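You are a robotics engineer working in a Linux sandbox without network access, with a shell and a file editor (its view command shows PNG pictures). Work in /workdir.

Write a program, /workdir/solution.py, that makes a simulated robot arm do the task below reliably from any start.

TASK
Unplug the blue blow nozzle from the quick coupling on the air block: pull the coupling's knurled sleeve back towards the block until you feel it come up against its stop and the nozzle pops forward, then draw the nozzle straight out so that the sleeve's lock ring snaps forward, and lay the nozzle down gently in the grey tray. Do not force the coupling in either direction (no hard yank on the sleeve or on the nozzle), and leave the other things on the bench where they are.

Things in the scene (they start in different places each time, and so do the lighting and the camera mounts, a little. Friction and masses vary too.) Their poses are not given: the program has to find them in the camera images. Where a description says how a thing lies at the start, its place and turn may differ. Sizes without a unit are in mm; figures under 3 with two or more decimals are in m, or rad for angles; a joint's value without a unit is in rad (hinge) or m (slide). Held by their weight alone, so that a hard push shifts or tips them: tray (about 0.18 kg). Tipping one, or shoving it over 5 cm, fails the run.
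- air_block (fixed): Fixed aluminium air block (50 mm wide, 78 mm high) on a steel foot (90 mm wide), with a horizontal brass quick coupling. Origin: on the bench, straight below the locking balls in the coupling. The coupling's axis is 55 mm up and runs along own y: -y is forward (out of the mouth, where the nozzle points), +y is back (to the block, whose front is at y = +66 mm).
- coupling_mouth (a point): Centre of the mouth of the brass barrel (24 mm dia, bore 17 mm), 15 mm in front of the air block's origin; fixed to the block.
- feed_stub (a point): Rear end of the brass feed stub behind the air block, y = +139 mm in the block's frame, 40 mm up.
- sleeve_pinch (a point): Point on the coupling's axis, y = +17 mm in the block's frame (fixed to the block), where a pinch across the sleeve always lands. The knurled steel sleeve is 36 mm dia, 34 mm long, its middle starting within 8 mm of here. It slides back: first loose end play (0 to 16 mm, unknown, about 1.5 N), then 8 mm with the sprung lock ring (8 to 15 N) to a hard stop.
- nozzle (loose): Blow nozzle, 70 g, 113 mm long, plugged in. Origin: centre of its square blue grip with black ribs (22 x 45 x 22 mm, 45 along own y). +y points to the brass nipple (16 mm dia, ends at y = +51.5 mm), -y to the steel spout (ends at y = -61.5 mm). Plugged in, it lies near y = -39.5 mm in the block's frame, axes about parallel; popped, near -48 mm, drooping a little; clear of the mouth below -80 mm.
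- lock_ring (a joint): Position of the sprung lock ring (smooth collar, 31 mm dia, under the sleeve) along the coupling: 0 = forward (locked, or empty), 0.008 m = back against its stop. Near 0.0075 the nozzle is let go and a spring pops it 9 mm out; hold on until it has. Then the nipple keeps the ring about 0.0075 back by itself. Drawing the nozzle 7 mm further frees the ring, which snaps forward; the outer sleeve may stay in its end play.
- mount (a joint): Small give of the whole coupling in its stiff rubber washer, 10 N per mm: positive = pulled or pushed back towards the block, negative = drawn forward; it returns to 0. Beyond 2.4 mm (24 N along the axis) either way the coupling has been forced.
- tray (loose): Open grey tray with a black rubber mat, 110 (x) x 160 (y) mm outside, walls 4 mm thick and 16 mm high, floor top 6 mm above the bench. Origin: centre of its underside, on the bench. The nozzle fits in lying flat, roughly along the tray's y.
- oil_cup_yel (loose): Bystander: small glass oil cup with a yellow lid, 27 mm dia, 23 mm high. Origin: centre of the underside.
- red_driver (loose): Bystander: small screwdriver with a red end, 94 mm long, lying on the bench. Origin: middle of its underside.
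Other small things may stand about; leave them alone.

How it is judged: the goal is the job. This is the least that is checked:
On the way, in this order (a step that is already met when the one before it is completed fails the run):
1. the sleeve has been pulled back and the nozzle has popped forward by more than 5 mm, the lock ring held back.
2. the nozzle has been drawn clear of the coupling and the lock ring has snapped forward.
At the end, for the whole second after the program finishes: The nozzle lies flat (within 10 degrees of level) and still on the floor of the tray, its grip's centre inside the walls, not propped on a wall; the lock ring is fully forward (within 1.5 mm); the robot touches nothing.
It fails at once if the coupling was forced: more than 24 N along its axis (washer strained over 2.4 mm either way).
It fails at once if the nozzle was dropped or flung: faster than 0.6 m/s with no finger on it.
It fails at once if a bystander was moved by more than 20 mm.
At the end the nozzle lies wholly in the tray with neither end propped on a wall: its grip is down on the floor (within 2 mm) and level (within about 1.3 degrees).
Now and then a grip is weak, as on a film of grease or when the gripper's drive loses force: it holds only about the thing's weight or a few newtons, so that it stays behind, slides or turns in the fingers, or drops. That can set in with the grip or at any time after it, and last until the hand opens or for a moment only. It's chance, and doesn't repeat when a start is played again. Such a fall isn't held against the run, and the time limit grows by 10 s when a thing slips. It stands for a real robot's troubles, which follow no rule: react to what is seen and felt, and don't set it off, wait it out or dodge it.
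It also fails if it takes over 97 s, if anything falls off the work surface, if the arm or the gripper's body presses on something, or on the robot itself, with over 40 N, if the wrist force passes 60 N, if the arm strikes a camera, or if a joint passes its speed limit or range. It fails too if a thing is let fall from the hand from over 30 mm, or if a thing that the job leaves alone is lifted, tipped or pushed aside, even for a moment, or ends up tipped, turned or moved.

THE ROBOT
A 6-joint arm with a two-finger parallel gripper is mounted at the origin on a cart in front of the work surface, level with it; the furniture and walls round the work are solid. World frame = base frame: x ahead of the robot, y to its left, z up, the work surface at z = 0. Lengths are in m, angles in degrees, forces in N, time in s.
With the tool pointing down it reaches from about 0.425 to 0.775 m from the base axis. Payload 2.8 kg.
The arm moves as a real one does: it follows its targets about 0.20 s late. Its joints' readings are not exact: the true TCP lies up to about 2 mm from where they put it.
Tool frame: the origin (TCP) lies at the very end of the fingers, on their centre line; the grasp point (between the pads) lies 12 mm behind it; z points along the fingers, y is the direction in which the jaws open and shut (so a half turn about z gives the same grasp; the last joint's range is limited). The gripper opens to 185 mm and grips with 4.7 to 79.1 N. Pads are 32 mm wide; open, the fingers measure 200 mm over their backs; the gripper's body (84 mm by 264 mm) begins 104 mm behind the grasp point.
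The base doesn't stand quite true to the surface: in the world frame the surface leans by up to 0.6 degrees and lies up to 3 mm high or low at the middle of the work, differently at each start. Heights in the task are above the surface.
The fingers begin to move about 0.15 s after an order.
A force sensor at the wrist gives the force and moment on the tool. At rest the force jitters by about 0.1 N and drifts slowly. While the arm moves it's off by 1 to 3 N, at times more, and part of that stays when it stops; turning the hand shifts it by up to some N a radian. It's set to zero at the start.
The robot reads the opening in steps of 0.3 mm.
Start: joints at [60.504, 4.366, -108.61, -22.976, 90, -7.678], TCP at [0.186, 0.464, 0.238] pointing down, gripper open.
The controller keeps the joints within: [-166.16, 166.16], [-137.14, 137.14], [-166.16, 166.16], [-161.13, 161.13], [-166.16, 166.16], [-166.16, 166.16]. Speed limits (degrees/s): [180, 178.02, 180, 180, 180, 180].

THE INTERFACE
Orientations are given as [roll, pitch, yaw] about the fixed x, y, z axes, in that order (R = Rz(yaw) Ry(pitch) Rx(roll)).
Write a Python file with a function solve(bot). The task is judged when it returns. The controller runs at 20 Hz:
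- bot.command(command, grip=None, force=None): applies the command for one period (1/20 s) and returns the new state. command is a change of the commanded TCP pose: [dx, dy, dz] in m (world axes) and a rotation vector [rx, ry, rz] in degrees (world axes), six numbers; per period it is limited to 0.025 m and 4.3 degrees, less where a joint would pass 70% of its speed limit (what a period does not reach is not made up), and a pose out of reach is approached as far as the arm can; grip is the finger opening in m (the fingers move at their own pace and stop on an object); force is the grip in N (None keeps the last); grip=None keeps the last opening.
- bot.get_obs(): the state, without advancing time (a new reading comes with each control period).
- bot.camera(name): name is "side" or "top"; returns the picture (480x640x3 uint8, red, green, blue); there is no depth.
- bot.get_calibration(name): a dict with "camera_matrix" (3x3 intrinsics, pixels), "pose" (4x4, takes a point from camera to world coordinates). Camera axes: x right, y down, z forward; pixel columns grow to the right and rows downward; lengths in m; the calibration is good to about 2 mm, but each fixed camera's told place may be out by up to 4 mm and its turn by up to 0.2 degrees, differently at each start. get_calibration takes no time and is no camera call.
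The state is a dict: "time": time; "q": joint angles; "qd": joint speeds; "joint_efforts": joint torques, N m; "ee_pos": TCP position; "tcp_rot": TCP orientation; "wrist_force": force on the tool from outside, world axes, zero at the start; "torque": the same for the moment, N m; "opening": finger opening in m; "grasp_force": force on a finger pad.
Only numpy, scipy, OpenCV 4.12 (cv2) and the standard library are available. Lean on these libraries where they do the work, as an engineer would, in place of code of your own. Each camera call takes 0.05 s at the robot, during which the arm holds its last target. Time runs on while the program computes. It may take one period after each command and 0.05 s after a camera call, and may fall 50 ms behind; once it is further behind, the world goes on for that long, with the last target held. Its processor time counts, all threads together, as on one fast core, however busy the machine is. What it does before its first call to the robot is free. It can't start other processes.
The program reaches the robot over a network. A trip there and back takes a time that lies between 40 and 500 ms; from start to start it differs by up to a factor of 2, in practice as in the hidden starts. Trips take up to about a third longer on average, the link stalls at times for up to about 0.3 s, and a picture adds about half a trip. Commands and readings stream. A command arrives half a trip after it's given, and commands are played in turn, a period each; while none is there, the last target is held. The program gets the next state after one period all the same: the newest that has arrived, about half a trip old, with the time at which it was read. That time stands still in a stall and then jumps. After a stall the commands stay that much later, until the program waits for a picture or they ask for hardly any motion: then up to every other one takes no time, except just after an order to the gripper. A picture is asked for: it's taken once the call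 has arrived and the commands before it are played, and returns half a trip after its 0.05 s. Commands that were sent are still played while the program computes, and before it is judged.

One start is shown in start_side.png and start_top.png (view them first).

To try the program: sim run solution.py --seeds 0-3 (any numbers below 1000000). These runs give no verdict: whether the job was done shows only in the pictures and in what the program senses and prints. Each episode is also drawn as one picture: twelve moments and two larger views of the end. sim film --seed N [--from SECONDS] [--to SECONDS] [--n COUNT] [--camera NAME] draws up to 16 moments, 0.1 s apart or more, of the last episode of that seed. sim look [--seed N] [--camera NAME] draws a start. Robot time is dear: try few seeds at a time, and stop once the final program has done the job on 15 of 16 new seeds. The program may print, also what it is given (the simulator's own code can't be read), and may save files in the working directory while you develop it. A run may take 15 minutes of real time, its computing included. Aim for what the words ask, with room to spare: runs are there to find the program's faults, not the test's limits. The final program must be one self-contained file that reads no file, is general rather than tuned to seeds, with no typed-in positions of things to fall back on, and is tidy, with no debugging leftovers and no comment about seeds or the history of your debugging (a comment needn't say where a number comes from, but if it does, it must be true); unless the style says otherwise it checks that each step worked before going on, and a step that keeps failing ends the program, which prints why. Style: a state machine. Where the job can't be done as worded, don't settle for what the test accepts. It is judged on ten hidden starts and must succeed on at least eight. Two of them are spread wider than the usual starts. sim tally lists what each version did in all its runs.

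View /workdir/start_side.png

View /workdir/start_top.png

```bash
cd /workdir; ls -la; sim --help; sim run --help; sim look --help; sim film --help; nproc; python3 --version
```

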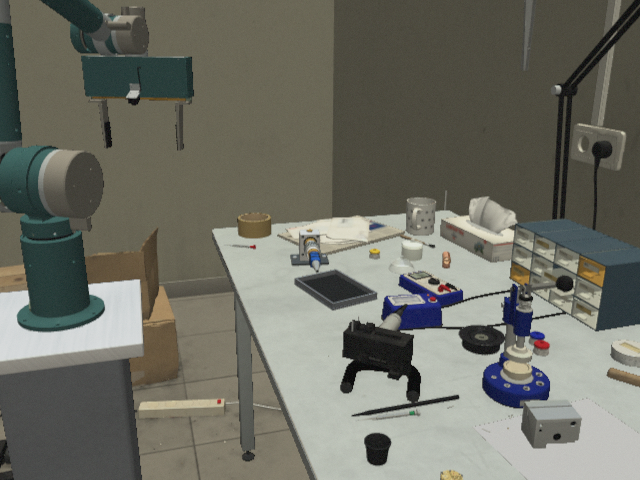

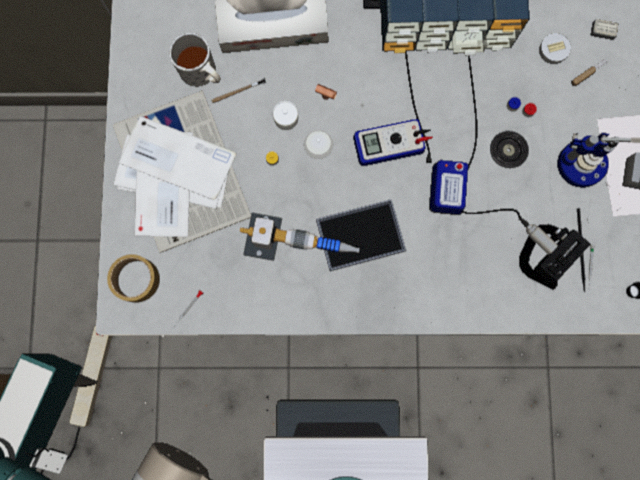

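```text
total 980
drwxr-xr-x  3 agent agent   4096 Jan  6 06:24 .
drwxr-xr-x 23 root  root    4096 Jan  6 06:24 ..
drwxr-xr-x  2 agent agent   4096 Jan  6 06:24 pics
-rw-r--r--  1 agent agent 463404 Jan  1  1970 start_side.png
-rw-r--r--  1 agent agent 522848 Jan  1  1970 start_top.png
usage: sim [-h] {run,look,film,tally} ...

positional arguments:
  {run,look,film,tally}

options:
  -h, --help            show this help message and exit
usage: sim run [-h] [--seeds SEEDS] [--film] program

positional arguments:
  program

options:
  -h, --help     show this help message and exit
  --seeds SEEDS
  --film
usage: sim look [-h] [--seed SEED] [--camera CAMERA]

options:
  -h, --help       show this help message and exit
  --seed SEED
  --camera CAMERA
usage: sim film [-h] [--seed SEED] [--from START] [--to STOP] [--n N]
                [--camera CAMERA]

options:
  -h, --help       show this help message and exit
  --seed SEED
  --from START
  --to STOP
  --n N
  --camera CAMERA
4
Python 3.13.15
```

```bash
cd /workdir; for s in 0 1 2 3; do sim look --seed $s; done; ls -la pics; sim tally; python3 -c "import cv2,scipy,numpy;print(cv2.__version__,scipy.__version__,numpy.__version__)"; pip list 2>/dev/null
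```

```text
picture: /workdir/pics/look_1.png
picture: /workdir/pics/look_2.png
picture: /workdir/pics/look_3.png
picture: /workdir/pics/look_4.png
total 1808
drwxr-xr-x 2 agent agent   4096 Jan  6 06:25 .
drwxr-xr-x 3 agent agent   4096 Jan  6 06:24 ..
-rw-r--r-- 1 agent agent 458669 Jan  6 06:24 look_1.png
-rw-r--r-- 1 agent agent 457817 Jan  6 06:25 look_2.png
-rw-r--r-- 1 agent agent 459452 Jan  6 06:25 look_3.png
-rw-r--r-- 1 agent agent 461672 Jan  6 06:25 look_4.png
no runs yet
4.12.0 1.16.1 2.3.5
```

```bash
cd /workdir; mkdir -p dev data; cat > dev/capture.py <<'E'
import numpy as np, cv2, time, pickle
def solve(bot):
    o=bot.get_obs(); print(o)
    d={'obs':o}
    for n in ('top','side'):
        c=bot.get_calibration(n); d[n+'_cal']=c
        print(n,np.round(c['camera_matrix'],2),np.round(c['pose'],4))
        d[n]=[bot.camera(n) for _ in range(3)]
        print(bot.get_obs()['time'])
    pickle.dump(d,open('/workdir/data/cap_%d.pkl'%(time.time()*1000),'wb'))
E
sim run dev/capture.py --seeds 0-2; ls data
for s in 0 1 2 3 4 5 6 7 8 9 10 11; do sim look --seed $s --camera top; done
```

```text
seed 0: ran (5.65 s)
  peaks (forces smoothed over 0.04 s; joint_speed as a share of its limit): {'wrist_N': 0.15, 'joint_speed': 0.0}
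  printed:
    {'time': 0.0, 'q': array([  60.50330034,    4.39709728, -108.65650006,  -22.94506402,
             90.00034049,   -7.68053048]), 'qd': array([ 0.0969633 , -0.04460847, -0.15927762, -0.06750969, -0.13843634,
           -0.00339144]), 'joint_efforts': array([-6.55124845e-03, -2.05831213e+01,  2.37322498e+01, -5.42711947e+00,
           -1.41117334e-02,  1.40670535e-02]), 'ee_pos': array([0.18558461, 0.46377717, 0.23773029]), 'tcp_rot': array([-1.79985157e+02,  1.07514130e-01,  6.81838444e+01]), 'wrist_force': array([0., 0., 0.]), 'torque': array([-5.37591137e-05, -7.56407904e-04,  4.57559008e-04]), 'grasp_force': 0.0, 'opening': 0.184704}
    top [[670.11   0.   319.43]
     [  0.   670.11 237.82]
     [  0.     0.     1.  ]] [[ 0.004  -0.984   0.1782  0.33  ]
     [-1.     -0.0034  0.0037  0.0675]
     [-0.0031 -0.1782 -0.984   1.3597]
     [ 0.      0.      0.      1.    ]]
    1.925
    side [[618.22   0.   321.63]
     [  0.   618.22 243.11]
     [  0.     0.     1.  ]] [[ 0.9462 -0.1219  0.2997  0.1386]
     [-0.3228 -0.2906  0.9008 -1.1858]
     [-0.0227 -0.949  -0.3144  0.4995]
     [ 0.      0.      0.      1.    ]]
    4.075
seed 1: ran (3.82 s)
  peaks (forces smoothed over 0.04 s; joint_speed as a share of its limit): {'wrist_N': 0.03, 'joint_speed': 0.0}
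  printed:
    {'time': 0.0, 'q': array([  60.5049774 ,    4.39783589, -108.65893399,  -22.94662872,
             90.00085215,   -7.67696626]), 'qd': array([-0.02358577,  0.04327261, -0.09153057,  0.02725655,  0.18068817,
            0.15770145]), 'joint_efforts': array([-1.40779847e-01, -2.75225753e+01,  1.81364704e+01, -5.43400205e+00,
            1.74568460e-02,  3.26402095e-02]), 'ee_pos': array([0.18556434, 0.46377582, 0.23770985]), 'tcp_rot': array([-1.79984442e+02,  1.09040122e-01,  6.81819576e+01]), 'wrist_force': array([0., 0., 0.]), 'torque': array([0.0087672 , 0.00584446, 0.00330358]), 'grasp_force': 0.0, 'opening': 0.184704}
    top [[670.11   0.   319.43]
     [  0.   670.11 237.82]
     [  0.     0.     1.  ]] [[-0.0191 -0.9891  0.1458  0.3432]
     [-0.9998  0.0181 -0.0085  0.0644]
     [ 0.0058 -0.1459 -0.9893  1.3557]
     [ 0.      0.      0.      1.    ]]
    1.1083
    side [[618.22   0.   321.63]
     [  0.   618.22 243.11]
     [  0.     0.     1.  ]] [[ 0.9505 -0.1249  0.2846  0.1604]
     [-0.3103 -0.3299  0.8916 -1.1775]
     [-0.0175 -0.9357 -0.3524  0.5304]
     [ 0.      0.      0.      1.    ]]
    2.3917
seed 2: ran (4.31 s)
  peaks (forces smoothed over 0.04 s; joint_speed as a share of its limit): {'wrist_N': 0.14, 'joint_speed': 0.0}
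  printed:
    {'time': 0.0, 'q': array([  60.50638564,    4.39827995, -108.65750104,  -22.94512264,
             89.99921864,   -7.67586537]), 'qd': array([-0.04385361, -0.06527196,  0.08532515,  0.07583016,  0.10448442,
           -0.12593565]), 'joint_efforts': array([ 2.70262788e-02, -2.79254618e+01,  2.37141705e+01, -5.42678303e+00,
           -9.11183395e-03, -2.52896644e-02]), 'ee_pos': array([0.18556094, 0.46377834, 0.23771213]), 'tcp_rot': array([-1.79985994e+02,  1.09771177e-01,  6.81822652e+01]), 'wrist_force': array([0., 0., 0.]), 'torque': array([-0.00013459,  0.00127368,  0.00096048]), 'grasp_force': 0.0, 'opening': 0.184704}
    top [[670.11   0.   319.43]
     [  0.   670.11 237.82]
     [  0.     0.     1.  ]] [[-0.0287 -0.9842  0.1746  0.3141]
     [-0.9995  0.0308  0.0091  0.0475]
     [-0.0143 -0.1742 -0.9846  1.3796]
     [ 0.      0.      0.      1.    ]]
    1.3417
    side [[618.22   0.   321.63]
     [  0.   618.22 243.11]
     [  0.     0.     1.  ]] [[ 0.9503 -0.1133  0.2899  0.1596]
     [-0.3108 -0.2901  0.9051 -1.1876]
     [-0.0184 -0.9503 -0.3109  0.5114]
     [ 0.      0.      0.      1.    ]]
    2.8583
3 run
cap_1799216721539.pkl
cap_1799216722250.pkl
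cap_1799216723406.pkl
picture: /workdir/pics/look_5.png
picture: /workdir/pics/look_6.png
picture: /workdir/pics/look_7.png
picture: /workdir/pics/look_8.png
picture: /workdir/pics/look_9.png
picture: /workdir/pics/look_10.png
picture: /workdir/pics/look_11.png
picture: /workdir/pics/look_12.png
picture: /workdir/pics/look_13.png
picture: /workdir/pics/look_14.png
picture: /workdir/pics/look_15.png
picture: /workdir/pics/look_16.png
```

```bash
cd /workdir; python3 -c "
import cv2,numpy as np
ims=[cv2.imread('pics/look_%d.png'%i) for i in range(5,17)]
print(ims[0].shape)
cv2.imwrite('dev/m1.png',np.vstack([np.hstack(ims[i:i+3]) for i in (0,3)]))
cv2.imwrite('dev/m2.png',np.vstack([np.hstack(ims[i:i+3]) for i in (6,9)]))
ims=[cv2.imread('pics/look_%d.png'%i) for i in range(1,5)]
cv2.imwrite('dev/m3.png',np.vstack([np.hstack(ims[i:i+2]) for i in (0,2)]))
"
```

View /workdir/dev/m1.png

View /workdir/dev/m2.png

View /workdir/dev/m3.png

```text
(480, 640, 3)
```

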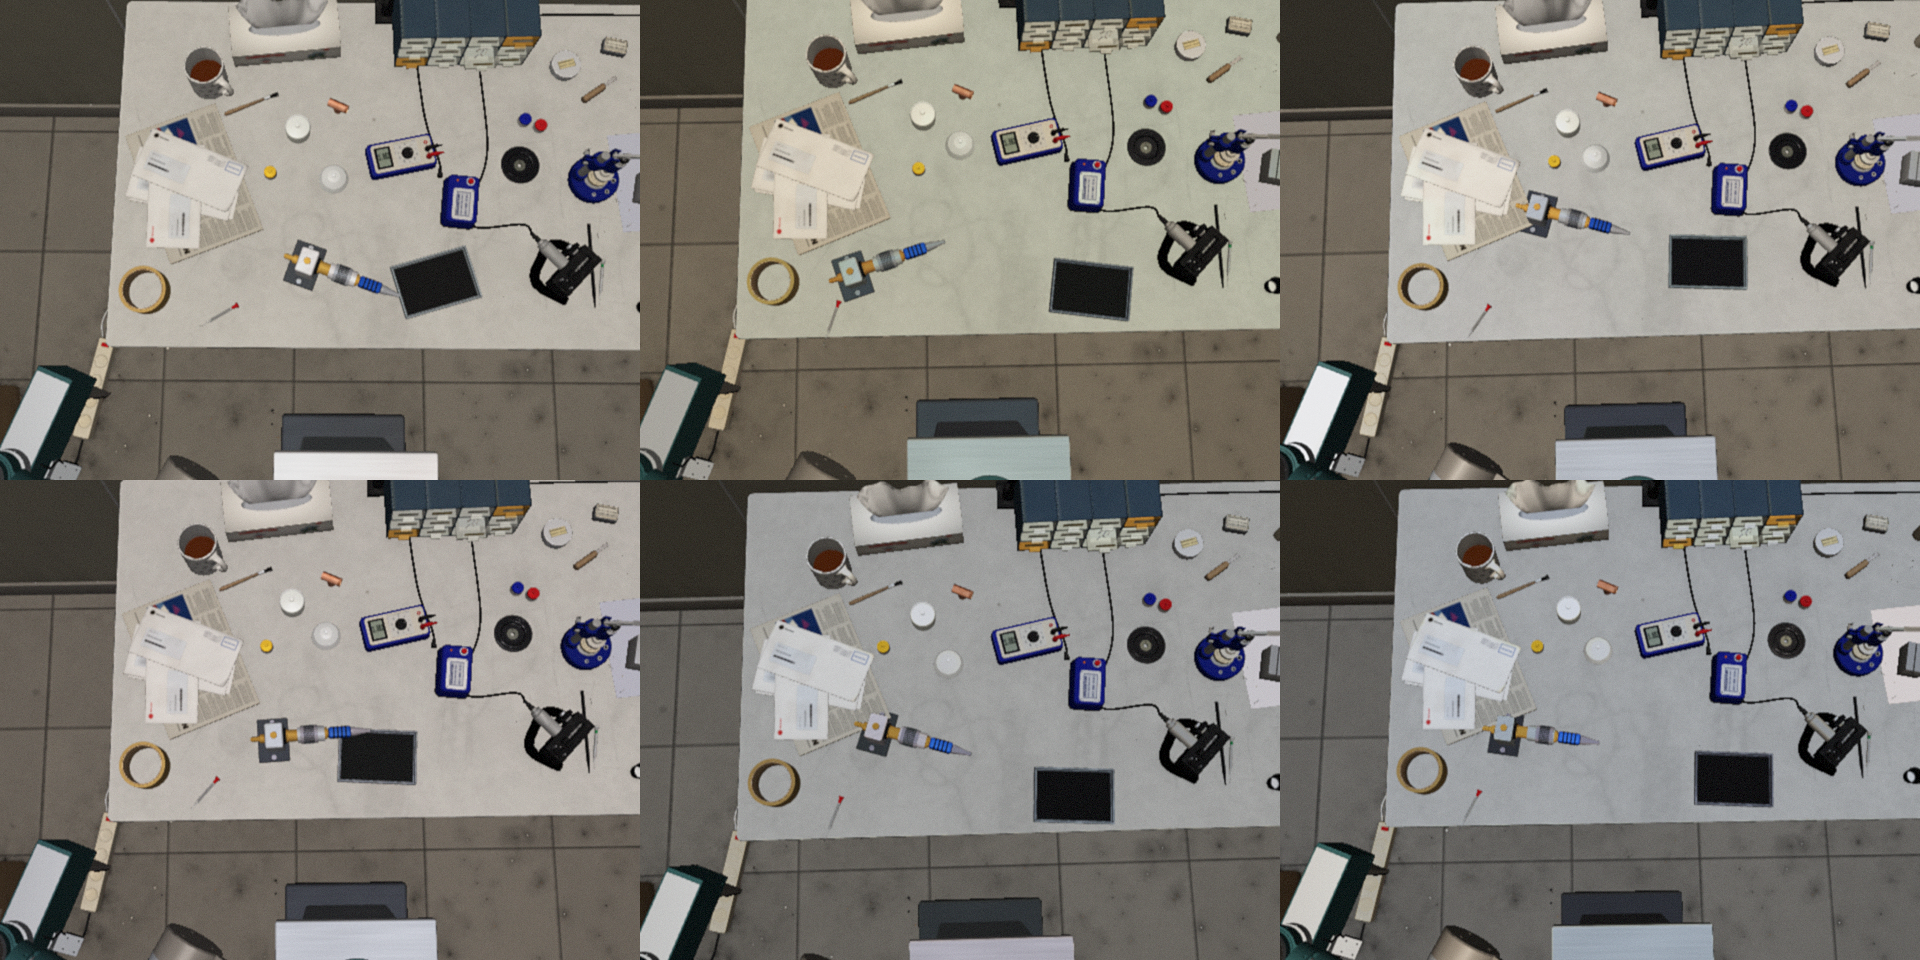

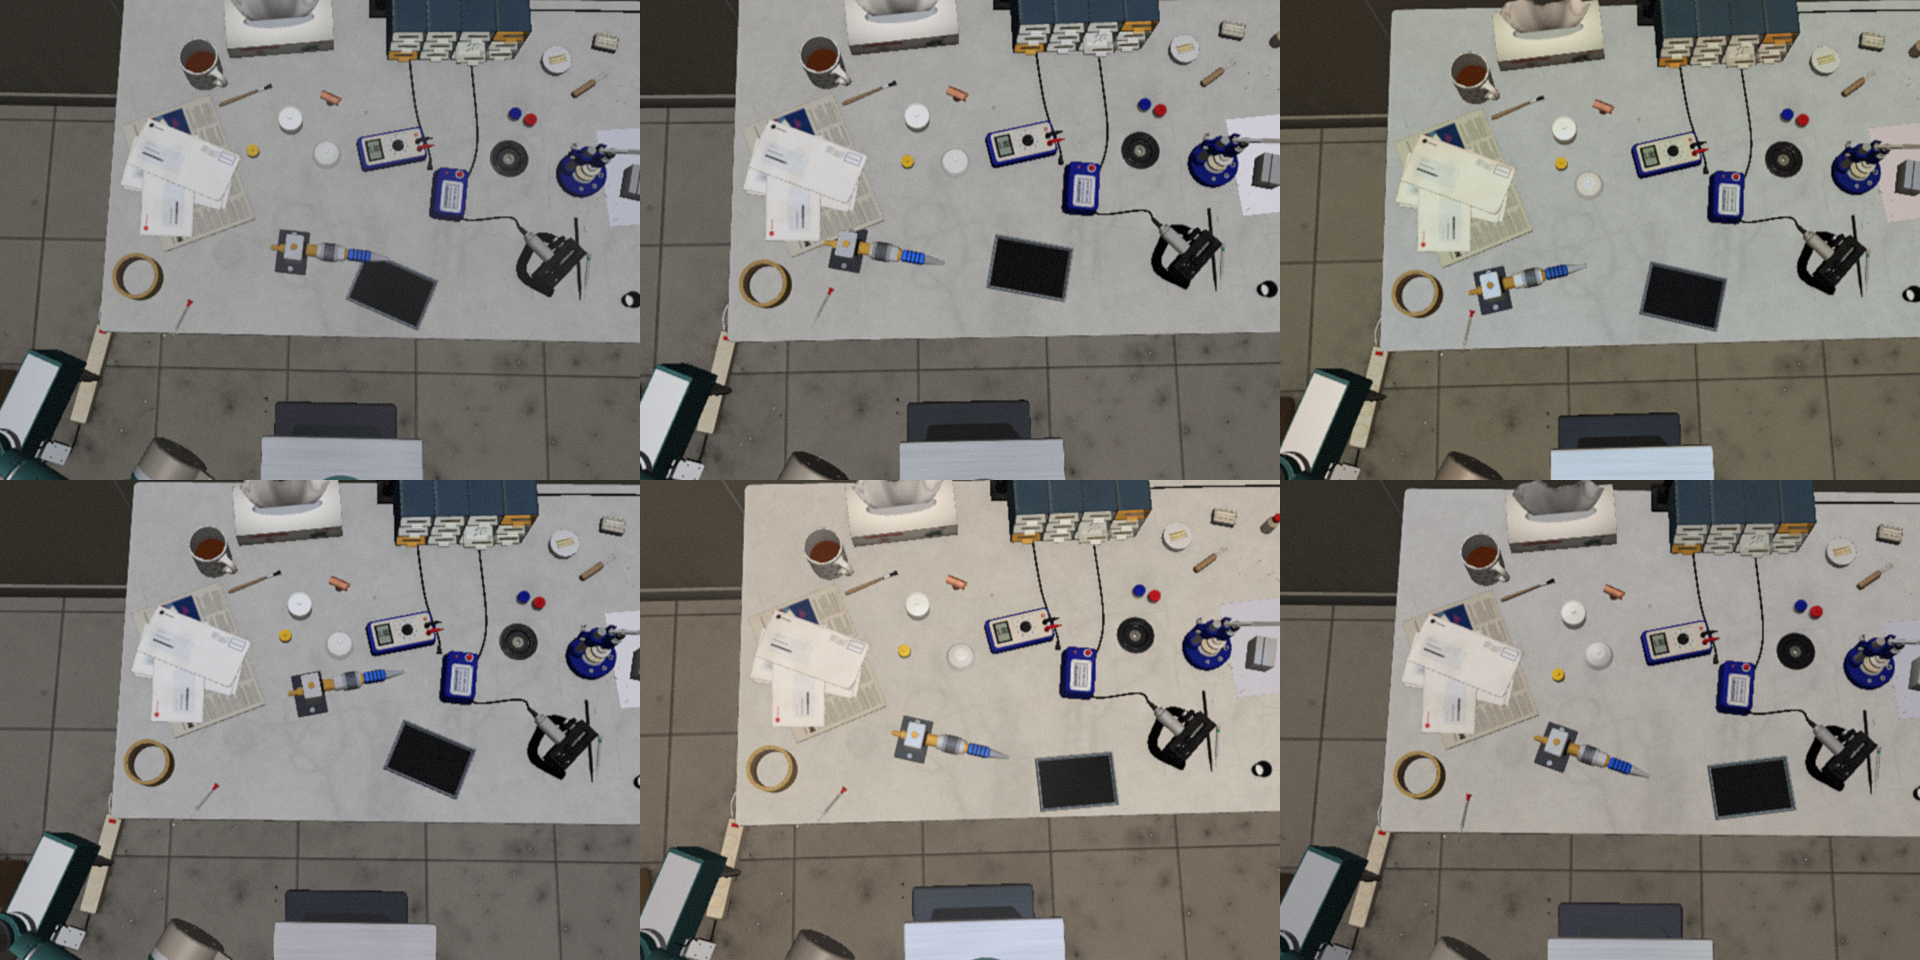

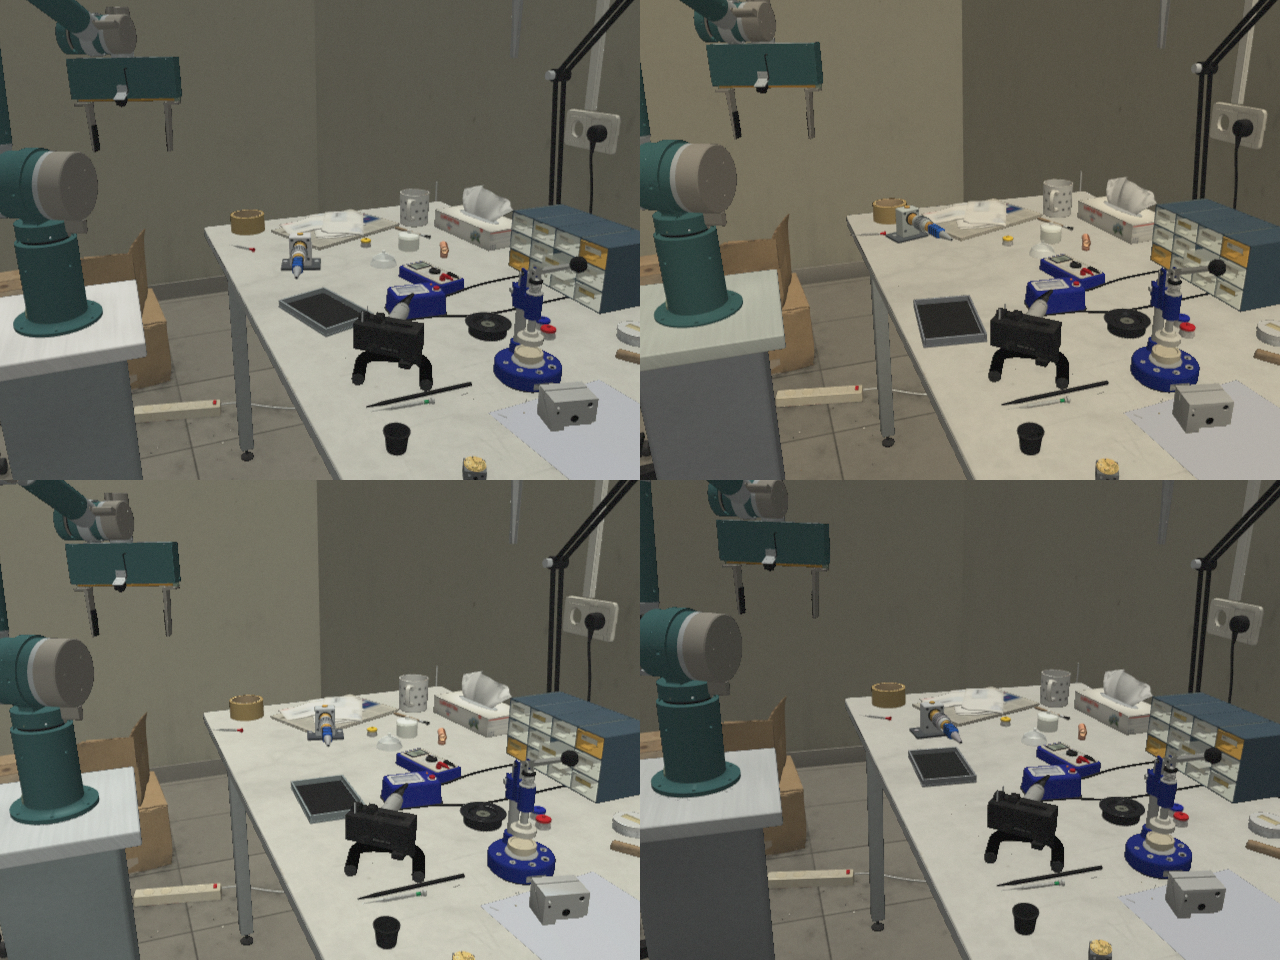

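```bash
cd /workdir; cat > dev/zoom.py <<'E'
import cv2,numpy as np,pickle,glob
rows=[]
for f,c,s in zip(sorted(glob.glob('data/cap*')),[(345,272),(245,260),(295,212)],[(300,255),(280,225),(325,245)]):
    d=pickle.load(open(f,'rb'))
    im=np.mean(d['top'],0).astype(np.uint8)[...,::-1]
    print(np.std(np.array(d['top'],float),0).mean())
    a=cv2.resize(im[c[1]-30:c[1]+30,c[0]-75:c[0]+75],None,fx=8,fy=8,interpolation=cv2.INTER_CUBIC)
    im=np.mean(d['side'],0).astype(np.uint8)[...,::-1]
    b=cv2.resize(im[s[1]-30:s[1]+30,s[0]-40:s[0]+40],None,fx=8,fy=8,interpolation=cv2.INTER_CUBIC)
    rows.append(np.hstack([a,b]))
cv2.imwrite('dev/z.png',np.vstack(rows))
E
python3 dev/zoom.py
```

View /workdir/dev/z.png

```text
1.9931400685354657
1.9915686078664716
1.9914302366883156
```

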